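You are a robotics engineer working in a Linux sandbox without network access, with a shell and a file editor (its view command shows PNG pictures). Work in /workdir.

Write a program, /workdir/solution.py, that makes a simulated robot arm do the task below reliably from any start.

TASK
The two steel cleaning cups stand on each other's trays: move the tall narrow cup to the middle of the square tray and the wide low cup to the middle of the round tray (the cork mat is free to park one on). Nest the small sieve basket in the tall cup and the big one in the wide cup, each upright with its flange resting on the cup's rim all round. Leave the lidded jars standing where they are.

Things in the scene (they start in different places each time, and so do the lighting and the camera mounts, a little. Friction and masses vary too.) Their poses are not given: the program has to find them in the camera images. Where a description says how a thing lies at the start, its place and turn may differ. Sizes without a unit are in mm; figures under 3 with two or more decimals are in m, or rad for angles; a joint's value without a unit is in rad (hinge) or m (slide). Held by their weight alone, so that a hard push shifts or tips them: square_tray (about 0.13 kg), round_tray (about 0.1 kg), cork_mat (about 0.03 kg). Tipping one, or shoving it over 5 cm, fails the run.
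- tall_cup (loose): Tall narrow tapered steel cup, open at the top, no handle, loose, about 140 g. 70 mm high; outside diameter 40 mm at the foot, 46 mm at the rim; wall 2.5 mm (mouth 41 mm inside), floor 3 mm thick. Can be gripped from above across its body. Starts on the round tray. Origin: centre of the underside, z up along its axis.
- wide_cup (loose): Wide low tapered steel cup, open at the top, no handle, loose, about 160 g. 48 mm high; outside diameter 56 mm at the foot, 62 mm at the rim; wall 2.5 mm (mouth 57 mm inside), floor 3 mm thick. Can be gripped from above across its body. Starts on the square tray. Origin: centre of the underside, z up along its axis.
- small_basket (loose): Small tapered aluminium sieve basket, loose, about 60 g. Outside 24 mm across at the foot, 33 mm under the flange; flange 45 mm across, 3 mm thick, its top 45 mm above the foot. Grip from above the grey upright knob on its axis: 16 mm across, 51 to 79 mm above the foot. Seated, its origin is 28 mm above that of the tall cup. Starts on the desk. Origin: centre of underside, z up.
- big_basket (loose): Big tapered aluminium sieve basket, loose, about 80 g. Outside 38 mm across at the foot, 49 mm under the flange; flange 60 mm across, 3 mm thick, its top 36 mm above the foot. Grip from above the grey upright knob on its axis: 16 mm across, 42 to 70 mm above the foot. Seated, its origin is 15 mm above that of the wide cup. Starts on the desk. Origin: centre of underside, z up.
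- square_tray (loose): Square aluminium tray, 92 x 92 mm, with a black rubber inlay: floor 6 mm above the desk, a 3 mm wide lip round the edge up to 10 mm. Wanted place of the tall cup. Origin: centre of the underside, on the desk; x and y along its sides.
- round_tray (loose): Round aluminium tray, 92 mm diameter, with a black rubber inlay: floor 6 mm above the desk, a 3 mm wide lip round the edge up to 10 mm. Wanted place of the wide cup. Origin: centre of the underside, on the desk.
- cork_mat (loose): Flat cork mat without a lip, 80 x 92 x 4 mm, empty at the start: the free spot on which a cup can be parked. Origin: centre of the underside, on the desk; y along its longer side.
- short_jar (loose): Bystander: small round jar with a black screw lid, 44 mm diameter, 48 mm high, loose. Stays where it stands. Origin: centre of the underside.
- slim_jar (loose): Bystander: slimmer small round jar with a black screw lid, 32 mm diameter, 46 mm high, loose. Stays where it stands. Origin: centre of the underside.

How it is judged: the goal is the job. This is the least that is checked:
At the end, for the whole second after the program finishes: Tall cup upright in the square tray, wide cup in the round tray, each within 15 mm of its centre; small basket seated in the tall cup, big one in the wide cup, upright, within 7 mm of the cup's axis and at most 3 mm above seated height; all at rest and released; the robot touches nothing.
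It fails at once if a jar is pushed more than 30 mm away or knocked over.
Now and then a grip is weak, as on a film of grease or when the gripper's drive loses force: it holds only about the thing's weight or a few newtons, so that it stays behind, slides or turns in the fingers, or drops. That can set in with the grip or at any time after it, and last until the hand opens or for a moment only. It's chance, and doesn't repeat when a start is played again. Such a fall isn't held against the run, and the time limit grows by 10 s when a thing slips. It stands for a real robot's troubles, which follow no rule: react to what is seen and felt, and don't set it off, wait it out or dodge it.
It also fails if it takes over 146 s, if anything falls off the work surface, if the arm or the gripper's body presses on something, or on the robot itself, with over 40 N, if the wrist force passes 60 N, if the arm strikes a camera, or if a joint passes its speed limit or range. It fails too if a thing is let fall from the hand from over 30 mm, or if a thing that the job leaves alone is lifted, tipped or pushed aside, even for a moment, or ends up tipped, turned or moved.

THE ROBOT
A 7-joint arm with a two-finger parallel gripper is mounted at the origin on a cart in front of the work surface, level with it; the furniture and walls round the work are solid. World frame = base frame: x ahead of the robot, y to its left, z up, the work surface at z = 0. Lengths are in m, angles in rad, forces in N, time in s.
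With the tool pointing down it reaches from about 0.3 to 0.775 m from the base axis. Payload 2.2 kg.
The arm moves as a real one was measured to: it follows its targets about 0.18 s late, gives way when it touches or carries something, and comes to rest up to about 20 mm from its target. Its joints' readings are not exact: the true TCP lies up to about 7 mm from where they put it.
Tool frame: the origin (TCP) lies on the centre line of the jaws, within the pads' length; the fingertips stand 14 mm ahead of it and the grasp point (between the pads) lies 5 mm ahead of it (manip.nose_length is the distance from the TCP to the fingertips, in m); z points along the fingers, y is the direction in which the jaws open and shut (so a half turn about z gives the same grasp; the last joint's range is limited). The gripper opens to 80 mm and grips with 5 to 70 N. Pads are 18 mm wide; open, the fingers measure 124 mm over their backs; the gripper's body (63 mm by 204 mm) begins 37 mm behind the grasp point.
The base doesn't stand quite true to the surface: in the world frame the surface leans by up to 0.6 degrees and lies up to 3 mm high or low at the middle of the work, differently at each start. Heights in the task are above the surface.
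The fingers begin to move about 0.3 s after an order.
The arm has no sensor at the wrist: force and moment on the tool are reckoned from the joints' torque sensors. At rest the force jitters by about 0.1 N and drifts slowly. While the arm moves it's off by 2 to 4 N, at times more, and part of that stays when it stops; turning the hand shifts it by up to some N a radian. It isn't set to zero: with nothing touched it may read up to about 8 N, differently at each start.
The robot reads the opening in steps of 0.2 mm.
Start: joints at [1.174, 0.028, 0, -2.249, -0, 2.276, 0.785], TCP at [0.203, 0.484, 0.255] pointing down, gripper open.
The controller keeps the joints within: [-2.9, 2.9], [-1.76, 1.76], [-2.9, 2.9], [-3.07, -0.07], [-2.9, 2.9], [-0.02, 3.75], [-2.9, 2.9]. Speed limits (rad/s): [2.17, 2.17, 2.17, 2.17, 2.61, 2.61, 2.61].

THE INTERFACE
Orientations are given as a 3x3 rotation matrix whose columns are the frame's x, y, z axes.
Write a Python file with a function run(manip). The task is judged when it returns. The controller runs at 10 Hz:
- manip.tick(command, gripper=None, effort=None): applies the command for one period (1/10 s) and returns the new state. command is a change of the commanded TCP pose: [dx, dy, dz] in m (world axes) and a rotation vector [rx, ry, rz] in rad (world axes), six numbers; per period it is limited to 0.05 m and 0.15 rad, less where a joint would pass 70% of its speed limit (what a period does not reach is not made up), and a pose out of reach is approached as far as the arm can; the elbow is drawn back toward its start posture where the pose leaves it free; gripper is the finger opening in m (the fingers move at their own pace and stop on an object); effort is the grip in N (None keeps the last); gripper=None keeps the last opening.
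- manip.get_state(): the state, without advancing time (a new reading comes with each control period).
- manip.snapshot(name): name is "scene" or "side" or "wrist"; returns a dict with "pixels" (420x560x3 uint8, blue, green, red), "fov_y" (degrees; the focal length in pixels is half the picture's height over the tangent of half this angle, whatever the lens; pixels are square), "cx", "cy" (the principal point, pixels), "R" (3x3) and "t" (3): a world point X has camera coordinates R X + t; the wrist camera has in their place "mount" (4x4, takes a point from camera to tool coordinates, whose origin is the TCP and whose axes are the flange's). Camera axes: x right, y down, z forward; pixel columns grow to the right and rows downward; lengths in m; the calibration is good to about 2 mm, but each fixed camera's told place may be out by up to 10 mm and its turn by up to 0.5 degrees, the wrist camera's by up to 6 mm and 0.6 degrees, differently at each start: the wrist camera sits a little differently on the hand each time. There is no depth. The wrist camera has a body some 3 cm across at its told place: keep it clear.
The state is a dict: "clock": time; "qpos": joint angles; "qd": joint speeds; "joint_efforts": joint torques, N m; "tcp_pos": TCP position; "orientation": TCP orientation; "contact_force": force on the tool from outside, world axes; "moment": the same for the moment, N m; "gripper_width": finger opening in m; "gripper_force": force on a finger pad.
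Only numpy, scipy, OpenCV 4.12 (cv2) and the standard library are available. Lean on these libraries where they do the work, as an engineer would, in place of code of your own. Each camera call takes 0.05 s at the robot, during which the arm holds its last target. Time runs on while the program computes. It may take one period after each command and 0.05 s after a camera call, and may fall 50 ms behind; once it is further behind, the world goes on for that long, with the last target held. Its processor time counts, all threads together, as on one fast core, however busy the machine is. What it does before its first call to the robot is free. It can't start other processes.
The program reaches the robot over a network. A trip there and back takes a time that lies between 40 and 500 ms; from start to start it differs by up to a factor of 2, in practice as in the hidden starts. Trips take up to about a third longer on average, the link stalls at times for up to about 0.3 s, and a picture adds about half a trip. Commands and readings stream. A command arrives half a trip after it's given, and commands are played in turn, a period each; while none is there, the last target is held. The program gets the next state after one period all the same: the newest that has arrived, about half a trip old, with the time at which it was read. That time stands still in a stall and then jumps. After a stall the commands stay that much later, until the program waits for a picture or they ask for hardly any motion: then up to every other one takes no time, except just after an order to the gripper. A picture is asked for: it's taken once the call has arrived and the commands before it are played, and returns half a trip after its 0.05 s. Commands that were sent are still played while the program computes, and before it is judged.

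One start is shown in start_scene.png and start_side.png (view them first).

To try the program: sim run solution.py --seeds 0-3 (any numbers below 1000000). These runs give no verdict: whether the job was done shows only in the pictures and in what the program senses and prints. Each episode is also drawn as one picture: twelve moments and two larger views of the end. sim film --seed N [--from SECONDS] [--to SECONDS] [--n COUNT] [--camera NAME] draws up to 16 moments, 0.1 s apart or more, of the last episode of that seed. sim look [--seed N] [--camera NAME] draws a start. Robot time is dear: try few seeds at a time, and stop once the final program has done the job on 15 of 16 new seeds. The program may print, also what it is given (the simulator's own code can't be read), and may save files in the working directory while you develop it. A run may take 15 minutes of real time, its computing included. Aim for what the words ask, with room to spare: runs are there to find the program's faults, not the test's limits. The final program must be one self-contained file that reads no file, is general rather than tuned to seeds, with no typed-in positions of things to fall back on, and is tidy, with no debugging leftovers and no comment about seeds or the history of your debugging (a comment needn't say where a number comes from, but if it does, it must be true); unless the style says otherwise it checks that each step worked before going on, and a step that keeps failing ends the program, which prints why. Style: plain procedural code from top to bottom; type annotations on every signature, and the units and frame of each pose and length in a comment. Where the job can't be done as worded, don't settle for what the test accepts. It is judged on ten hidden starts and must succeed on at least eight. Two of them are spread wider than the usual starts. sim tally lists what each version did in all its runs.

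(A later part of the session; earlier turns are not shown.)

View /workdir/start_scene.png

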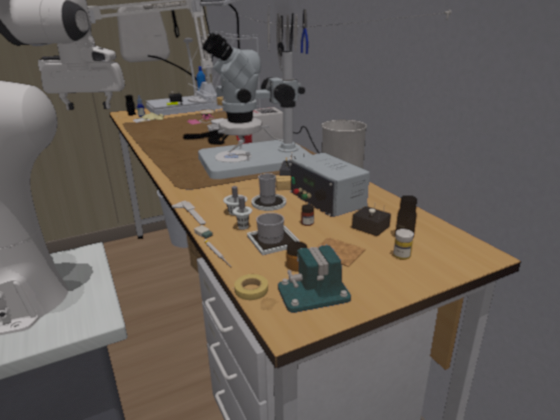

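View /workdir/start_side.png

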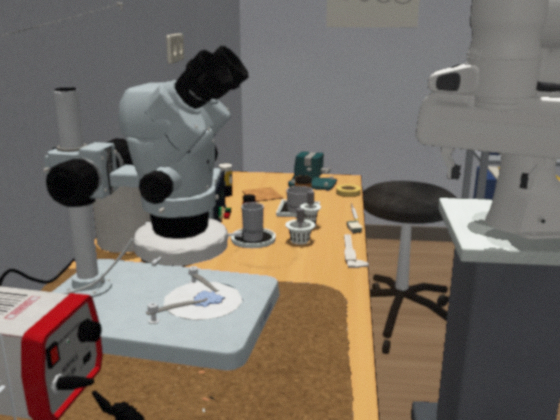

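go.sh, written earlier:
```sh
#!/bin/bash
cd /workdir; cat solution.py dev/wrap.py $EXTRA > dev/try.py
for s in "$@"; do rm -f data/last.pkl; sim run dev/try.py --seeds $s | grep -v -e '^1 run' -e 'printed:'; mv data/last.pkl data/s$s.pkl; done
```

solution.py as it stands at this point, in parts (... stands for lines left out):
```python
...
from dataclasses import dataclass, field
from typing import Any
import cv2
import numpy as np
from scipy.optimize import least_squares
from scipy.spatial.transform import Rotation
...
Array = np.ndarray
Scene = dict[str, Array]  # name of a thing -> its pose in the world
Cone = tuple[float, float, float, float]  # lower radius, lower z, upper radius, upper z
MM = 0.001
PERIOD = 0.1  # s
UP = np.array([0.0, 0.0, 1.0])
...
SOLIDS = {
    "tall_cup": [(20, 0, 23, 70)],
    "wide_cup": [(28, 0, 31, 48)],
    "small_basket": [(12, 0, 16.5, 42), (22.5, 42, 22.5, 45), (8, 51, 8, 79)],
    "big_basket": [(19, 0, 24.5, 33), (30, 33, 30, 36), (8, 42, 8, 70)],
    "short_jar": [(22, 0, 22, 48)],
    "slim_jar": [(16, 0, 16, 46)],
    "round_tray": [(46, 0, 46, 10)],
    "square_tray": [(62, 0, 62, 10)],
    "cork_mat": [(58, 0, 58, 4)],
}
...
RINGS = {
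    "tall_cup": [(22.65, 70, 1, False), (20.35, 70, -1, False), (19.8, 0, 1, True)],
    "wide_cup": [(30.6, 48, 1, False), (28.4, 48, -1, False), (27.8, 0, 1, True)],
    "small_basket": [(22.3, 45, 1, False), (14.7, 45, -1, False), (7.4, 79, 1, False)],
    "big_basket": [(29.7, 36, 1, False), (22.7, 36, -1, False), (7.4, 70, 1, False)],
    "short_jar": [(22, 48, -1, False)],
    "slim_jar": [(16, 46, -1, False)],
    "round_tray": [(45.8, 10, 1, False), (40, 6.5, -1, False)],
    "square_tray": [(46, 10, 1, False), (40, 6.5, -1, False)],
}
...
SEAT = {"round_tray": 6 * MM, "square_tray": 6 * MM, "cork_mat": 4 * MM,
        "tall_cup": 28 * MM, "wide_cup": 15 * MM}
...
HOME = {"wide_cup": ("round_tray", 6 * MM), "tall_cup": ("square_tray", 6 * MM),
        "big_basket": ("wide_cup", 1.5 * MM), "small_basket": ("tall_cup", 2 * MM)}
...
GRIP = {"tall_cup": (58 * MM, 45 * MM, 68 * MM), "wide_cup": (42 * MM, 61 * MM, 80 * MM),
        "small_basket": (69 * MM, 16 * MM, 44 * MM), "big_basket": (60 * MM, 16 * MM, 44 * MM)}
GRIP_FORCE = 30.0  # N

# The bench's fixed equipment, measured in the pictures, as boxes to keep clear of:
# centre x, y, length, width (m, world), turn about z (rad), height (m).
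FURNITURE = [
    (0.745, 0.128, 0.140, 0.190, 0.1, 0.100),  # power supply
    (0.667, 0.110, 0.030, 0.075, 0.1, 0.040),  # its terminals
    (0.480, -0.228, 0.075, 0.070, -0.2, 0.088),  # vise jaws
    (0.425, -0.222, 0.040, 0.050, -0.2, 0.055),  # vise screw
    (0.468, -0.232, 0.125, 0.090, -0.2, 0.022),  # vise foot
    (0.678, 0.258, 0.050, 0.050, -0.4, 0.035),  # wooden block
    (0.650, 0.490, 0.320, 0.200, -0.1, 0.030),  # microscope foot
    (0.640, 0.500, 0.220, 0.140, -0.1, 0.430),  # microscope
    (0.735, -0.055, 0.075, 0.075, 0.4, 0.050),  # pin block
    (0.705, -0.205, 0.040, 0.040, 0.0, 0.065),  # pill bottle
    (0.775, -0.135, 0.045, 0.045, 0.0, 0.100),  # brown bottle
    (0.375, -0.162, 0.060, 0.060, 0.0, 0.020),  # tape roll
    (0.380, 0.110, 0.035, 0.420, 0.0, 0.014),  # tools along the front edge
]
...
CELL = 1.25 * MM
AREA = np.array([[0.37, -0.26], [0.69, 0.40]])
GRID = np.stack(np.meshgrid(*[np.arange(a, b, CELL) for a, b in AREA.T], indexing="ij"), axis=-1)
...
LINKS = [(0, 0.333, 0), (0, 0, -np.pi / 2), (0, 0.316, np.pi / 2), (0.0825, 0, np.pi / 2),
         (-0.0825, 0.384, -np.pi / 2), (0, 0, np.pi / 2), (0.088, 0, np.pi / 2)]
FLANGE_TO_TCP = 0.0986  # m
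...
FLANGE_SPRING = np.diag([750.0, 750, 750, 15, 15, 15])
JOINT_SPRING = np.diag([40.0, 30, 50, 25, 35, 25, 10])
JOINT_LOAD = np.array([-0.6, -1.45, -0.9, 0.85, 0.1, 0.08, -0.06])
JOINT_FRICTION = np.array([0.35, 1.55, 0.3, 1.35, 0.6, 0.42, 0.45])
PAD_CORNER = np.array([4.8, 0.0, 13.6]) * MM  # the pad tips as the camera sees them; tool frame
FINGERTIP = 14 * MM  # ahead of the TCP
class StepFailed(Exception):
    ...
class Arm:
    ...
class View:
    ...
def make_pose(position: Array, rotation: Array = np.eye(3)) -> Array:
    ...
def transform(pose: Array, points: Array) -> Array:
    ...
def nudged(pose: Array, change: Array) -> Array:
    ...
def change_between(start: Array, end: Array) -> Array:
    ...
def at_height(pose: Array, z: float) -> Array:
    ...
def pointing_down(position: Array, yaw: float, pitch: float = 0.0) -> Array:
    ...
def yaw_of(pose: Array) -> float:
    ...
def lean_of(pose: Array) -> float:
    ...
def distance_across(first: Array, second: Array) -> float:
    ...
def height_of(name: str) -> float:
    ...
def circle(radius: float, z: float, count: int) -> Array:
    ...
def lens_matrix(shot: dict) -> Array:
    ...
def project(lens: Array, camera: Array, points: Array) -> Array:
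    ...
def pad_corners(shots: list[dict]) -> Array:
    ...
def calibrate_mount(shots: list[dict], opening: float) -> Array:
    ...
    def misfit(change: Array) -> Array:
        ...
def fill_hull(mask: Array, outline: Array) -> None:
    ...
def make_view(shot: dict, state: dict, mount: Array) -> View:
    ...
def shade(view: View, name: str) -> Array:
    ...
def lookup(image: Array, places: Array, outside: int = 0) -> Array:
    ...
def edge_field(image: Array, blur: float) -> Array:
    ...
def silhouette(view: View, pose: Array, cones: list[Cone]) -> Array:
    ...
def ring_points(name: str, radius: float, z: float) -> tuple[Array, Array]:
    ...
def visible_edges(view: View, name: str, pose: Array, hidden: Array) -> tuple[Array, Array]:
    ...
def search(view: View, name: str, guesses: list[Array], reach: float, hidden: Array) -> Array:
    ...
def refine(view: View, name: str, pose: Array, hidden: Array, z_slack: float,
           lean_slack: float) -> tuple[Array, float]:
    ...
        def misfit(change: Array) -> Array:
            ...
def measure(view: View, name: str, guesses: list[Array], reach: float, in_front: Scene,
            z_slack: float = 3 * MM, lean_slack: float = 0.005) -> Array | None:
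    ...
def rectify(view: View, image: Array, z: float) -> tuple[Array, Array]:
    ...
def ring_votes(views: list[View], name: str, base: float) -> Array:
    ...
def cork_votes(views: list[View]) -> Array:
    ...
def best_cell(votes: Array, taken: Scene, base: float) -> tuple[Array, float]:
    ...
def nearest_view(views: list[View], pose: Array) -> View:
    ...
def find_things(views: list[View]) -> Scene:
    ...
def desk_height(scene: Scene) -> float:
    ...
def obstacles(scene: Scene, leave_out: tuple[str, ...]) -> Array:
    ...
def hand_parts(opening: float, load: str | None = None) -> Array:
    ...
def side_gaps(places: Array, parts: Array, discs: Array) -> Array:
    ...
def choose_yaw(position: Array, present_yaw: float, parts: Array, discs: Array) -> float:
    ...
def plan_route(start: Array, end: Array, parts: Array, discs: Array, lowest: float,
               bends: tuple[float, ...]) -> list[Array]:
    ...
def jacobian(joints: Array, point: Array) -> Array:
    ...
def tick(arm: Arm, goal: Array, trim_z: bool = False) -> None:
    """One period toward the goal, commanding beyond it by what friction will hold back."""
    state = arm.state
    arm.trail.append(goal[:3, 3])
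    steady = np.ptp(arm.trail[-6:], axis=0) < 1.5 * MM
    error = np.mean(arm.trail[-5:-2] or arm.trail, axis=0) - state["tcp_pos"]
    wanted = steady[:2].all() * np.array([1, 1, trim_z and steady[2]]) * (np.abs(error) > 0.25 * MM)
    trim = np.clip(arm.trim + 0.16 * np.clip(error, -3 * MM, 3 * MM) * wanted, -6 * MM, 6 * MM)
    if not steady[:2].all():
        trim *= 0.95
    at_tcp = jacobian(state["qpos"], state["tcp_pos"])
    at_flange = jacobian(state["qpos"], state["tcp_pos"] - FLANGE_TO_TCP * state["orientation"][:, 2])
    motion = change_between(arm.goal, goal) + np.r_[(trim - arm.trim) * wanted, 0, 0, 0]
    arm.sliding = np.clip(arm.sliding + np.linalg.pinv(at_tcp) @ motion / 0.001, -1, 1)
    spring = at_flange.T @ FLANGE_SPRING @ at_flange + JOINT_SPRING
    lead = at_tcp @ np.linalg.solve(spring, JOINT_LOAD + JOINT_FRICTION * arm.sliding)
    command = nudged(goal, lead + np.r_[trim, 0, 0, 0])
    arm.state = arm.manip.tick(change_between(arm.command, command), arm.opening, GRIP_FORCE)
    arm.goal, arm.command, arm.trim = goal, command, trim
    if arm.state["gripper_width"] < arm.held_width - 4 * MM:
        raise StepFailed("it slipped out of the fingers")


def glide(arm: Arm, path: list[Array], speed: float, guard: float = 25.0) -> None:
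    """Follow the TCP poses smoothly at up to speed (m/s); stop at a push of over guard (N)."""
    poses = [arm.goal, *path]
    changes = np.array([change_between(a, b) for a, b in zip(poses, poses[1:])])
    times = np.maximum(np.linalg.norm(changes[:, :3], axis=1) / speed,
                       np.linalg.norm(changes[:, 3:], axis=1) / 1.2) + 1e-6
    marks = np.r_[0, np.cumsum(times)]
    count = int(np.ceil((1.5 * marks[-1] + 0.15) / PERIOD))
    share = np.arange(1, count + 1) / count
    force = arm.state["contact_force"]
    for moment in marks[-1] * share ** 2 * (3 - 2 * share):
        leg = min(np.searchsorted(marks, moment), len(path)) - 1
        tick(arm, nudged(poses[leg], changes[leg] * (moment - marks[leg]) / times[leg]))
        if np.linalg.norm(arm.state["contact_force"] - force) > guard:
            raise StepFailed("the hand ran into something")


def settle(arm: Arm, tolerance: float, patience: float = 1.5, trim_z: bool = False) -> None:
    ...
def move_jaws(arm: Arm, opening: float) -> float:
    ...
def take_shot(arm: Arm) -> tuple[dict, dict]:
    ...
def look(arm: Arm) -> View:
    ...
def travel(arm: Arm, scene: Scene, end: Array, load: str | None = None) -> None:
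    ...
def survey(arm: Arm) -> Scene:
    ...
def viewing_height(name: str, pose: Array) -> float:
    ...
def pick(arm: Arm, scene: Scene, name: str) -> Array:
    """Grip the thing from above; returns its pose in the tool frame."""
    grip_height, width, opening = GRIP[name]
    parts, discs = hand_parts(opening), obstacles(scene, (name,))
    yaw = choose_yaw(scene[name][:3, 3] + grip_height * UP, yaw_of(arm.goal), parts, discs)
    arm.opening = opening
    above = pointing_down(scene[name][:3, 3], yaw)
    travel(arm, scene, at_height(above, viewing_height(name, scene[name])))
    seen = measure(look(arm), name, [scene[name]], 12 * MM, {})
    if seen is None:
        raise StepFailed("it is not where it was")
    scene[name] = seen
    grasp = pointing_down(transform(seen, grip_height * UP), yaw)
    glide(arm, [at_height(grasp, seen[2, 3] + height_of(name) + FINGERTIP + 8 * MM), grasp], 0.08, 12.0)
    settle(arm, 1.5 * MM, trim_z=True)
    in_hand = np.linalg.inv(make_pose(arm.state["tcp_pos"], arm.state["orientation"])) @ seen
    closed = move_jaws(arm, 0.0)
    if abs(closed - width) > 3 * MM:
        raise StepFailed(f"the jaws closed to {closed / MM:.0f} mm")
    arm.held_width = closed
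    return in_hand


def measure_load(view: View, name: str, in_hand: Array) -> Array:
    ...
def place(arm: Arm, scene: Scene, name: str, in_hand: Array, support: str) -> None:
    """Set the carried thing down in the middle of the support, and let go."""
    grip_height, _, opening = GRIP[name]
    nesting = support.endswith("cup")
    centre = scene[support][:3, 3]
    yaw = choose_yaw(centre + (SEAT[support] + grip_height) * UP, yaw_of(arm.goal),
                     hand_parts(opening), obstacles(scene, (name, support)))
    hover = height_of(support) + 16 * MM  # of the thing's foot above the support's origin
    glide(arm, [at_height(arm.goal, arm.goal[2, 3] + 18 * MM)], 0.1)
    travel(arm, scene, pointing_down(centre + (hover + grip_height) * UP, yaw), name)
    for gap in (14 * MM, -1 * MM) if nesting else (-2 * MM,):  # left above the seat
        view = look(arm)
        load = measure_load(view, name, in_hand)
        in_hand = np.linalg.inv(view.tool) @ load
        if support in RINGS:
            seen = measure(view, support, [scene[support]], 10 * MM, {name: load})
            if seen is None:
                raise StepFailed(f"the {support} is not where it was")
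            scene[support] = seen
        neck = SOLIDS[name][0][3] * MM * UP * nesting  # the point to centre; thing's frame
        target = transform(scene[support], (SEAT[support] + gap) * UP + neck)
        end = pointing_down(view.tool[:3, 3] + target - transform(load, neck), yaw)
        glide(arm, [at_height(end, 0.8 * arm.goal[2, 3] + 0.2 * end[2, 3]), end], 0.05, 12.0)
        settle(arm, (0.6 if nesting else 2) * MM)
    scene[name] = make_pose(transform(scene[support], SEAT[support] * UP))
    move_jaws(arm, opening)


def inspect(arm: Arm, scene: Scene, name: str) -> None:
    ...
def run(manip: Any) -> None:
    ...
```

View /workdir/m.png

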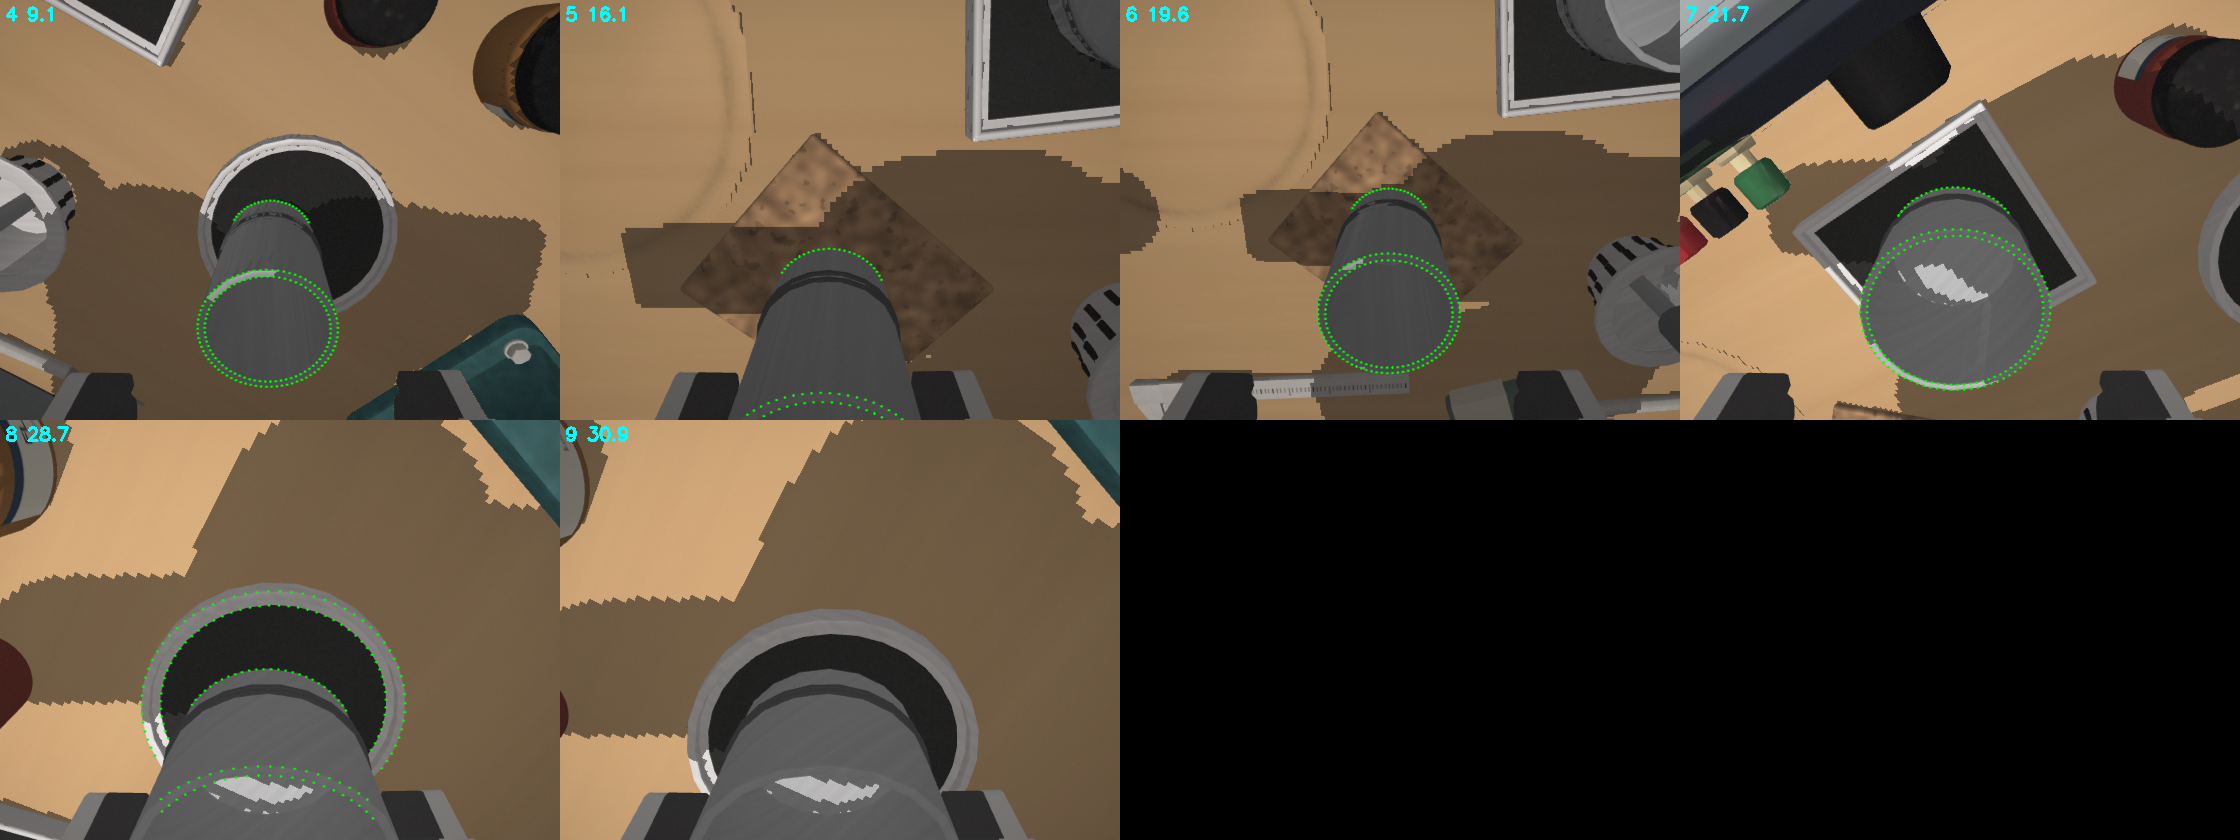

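```bash
cd /workdir; python3 - <<'E'
s=open('solution.py').read()
s=s.replace("(0.667, 0.110, 0.030, 0.075, 0.1, 0.040),  # its terminals","(0.667, 0.095, 0.030, 0.110, 0.1, 0.062),  # its terminals and knob")
s=s.replace('''    steady = np.ptp(arm.trail[-6:], axis=0) < 1.5 * MM
''','''    steady = np.ptp(arm.trail[-6:], axis=0) < np.array([1.5, 1.5, 16]) * MM
''')
s=s.replace('''    wanted = steady[:2].all() * np.array([1, 1, trim_z and steady[2]]) * (np.abs(error) > 0.25 * MM)
''','''    wanted = steady.all() * np.array([1, 1, trim_z]) * (np.abs(error) > 0.25 * MM)
''')
s=s.replace('''    force = arm.state["contact_force"]
    for moment''','''    force, pushes = arm.state["contact_force"], 0
    for moment''')
s=s.replace('''        if np.linalg.norm(arm.state["contact_force"] - force) > guard:
''','''        pushes = pushes + 1 if np.linalg.norm(arm.state["contact_force"] - force) > guard else 0
        if pushes >= 2:
''')
s=s.replace('''        glide(arm, [at_height(end, 0.8 * arm.goal[2, 3] + 0.2 * end[2, 3]), end], 0.05, 12.0)
''','''        glide(arm, [at_height(end, 0.8 * arm.goal[2, 3] + 0.2 * end[2, 3]), end], 0.05 if gap > 0 else 0.018, 12.0)
''')
s=s.replace("settle(arm, 1.5 * MM, trim_z=True)","settle(arm, 1.5 * MM)")
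s=s.replace("(14 * MM, -1 * MM) if nesting else (-2 * MM,)","(14 * MM, -0.5 * MM) if nesting else (-1 * MM,)")
open('solution.py','w').write(s)
E
dev/go.sh 0 1; python3 dev/show.py 0
```

View /workdir/m.png

```text
seed 0: ran (79.15 s, 1.06 s of it while the program computed)
  peaks (forces smoothed over 0.04 s; joint_speed as a share of its limit): {'wrist_N': 2.73, 'joint_speed': 0.48}
    tall_cup cork_mat [ 1.1 -0.1  5.1] 20.9
    wide_cup round_tray [ 1.2 -0.5  6.5] 35.4
    tall_cup square_tray [ 2.7 -2.   6.2] 47.5
    big_basket wide_cup [ 1.5 -1.1 14. ] 60.8
    small_basket tall_cup [ 1.2 -0.6 27.2] 77.8
seed 0 drawn, picture: /workdir/pics/film_12_0.png
seed 1: ran (82.33 s, 0.82 s of it while the program computed)
  peaks (forces smoothed over 0.04 s; joint_speed as a share of its limit): {'wrist_N': 2.61, 'joint_speed': 0.46}
    tall_cup cork_mat [2.3 0.2 4.3] 20.1
    wide_cup round_tray [ 2.1 -0.7  6.3] 35.0
    tall_cup square_tray [ 1.5 -1.8  6.3] 50.6
    big_basket wide_cup [ 3.5 -2.3 18.4] 65.2
    small_basket tall_cup [ 0.9 -0.7 26.7] 81.0
seed 1 drawn, picture: /workdir/pics/film_13_1.png
1 2.7 small_basket [480.3 275.6   2.3] lean [-0.3 -0.2] sup 0.94 n 142 tool [-67.2 -48.8 259.4] yaw 0.00
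2 4.5 wide_cup [575.6  44.7  11.5] lean [-0.1 -0. ] sup 0.91 n 160 tool [ 26.1  35.4 284.5] yaw -0.01
2 4.5 big_basket [448.1  18.6   3.5] lean [-0.3 -0.3] sup 0.85 n 184 tool [-96.9  62.2 250.5] yaw -0.01
2 4.5 square_tray [575.5  47.9   3.5] lean [-0.1 -0.1] sup 1.00 n 111 tool [ 23.3  32.1 291.9] yaw -0.01
3 6.1 tall_cup [496.9 -84.4  10.2] lean [-0. -0.] sup 0.94 n 150 tool [-46.4  17.3 260.4] yaw 0.00
3 6.1 round_tray [506.8 -92.4   2.2] lean [-0. -0.] sup 1.00 n 143 tool [-39.7  25.3 271.2] yaw 0.00
4 9.1 tall_cup [496.2 -86.2   8.9] lean [-0.   0.2] sup 0.98 n 174 tool [ -3.9   0.9 111.6] yaw 0.63
5 16.3 tall_cup [466.9 135.5  20.3] lean [ 0.5 -0.3] sup 0.92 n 53 tool [-2.8 -0.2 58. ] yaw 0.00
6 20.9 tall_cup [469.9 134.9   7.9] lean [-0.3 -0.2] sup 0.92 n 173 tool [ -1.4  -1.2 112.1] yaw 0.00
7 22.8 wide_cup [575.4  43.5   9.6] lean [-0.4 -0. ] sup 0.85 n 185 tool [ 0.3  1.4 91.4] yaw -0.49
8 29.8 wide_cup [507.3 -89.9  27.5] lean [-0.   0.2] sup 0.84 n 69 tool [-0.5  0.  40.2] yaw -1.05
8 29.8 round_tray [505.9 -92.5   2.3] lean [-0.4  0.1] sup 0.92 n 102 tool [ 1.1  2.4 65.5] yaw -1.05
9 35.4 wide_cup [507.1 -93.    8.8] lean [-0.5 -0. ] sup 0.85 n 185 tool [-0.4 -3.3 90.3] yaw -1.05
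10 37.6 tall_cup [470.8 134.7   7.9] lean [-0.7 -0.3] sup 0.95 n 173 tool [  1.6  -3.4 112.2] yaw -1.05
11 42.4 tall_cup [572.5  49.2  24.6] lean [-0.5 -0.2] sup 0.95 n 55 tool [-2.7 -0.9 58.7] yaw -0.63
11 42.4 square_tray [574.5  46.4   3.3] lean [-0.5 -0.4] sup 0.88 n 96 tool [ 0.6  0.1 80. ] yaw -0.63
12 47.5 tall_cup [577.2  44.3   9.5] lean [-0.6  0. ] sup 0.94 n 173 tool [  2.1  -1.1 112. ] yaw -0.63
13 49.2 big_basket [448.6  16.    5.3] lean [-0.3 -0.4] sup 0.81 n 160 tool [ 2.6  3.5 99.2] yaw -0.63
14 54.5 big_basket [504.8 -91.1  67.7] lean [ 0.4 -0.8] sup 0.70 n 89 tool [-2.9 -0.8 63.5] yaw -0.63
14 54.5 wide_cup [507.2 -93.7   9.2] lean [-0.3 -0. ] sup 0.76 n 112 tool [  0.4  -0.6 122. ] yaw -0.63
15 56.8 big_basket [506.3 -92.6  37.4] lean [ 1.2 -1.3] sup 0.69 n 89 tool [-3.4 -0.7 63.5] yaw -0.63
15 56.8 wide_cup [507.3 -93.5  10.8] lean [-0.2 -0.2] sup 0.77 n 79 tool [-2.  -0.7 90.2] yaw -0.63
16 60.8 big_basket [508.7 -94.6  24.8] lean [-0.4  0.1] sup 0.71 n 161 tool [  0.2  -0.1 101.9] yaw -0.63
17 63.9 small_basket [480.5 273.3   5. ] lean [-0.7 -0.4] sup 0.92 n 127 tool [  0.2  -0.  106.1] yaw -0.63
18 70.4 small_basket [572.6  47.3  93.4] lean [ 1.9 -2.1] sup 0.75 n 63 tool [-5.2 -0.8 69.5] yaw -0.63
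18 70.4 tall_cup [578.   43.5   9.7] lean [-0.6  0. ] sup 0.82 n 132 tool [  1.   -1.7 153.2] yaw -0.63
19 73.2 small_basket [574.9  46.8  53.3] lean [ 4.6 -4.3] sup 0.83 n 59 tool [-6.7 -0.6 66.5] yaw -0.63
19 73.2 tall_cup [577.4  44.   10.3] lean [-0.5 -0. ] sup 0.97 n 60 tool [ -3.    0.1 109.5] yaw -0.63
20 77.8 small_basket [578.6  43.5  37.5] lean [-0.7  0.3] sup 0.77 n 128 tool [ -0.1  -1.8 110.6] yaw -0.63
```

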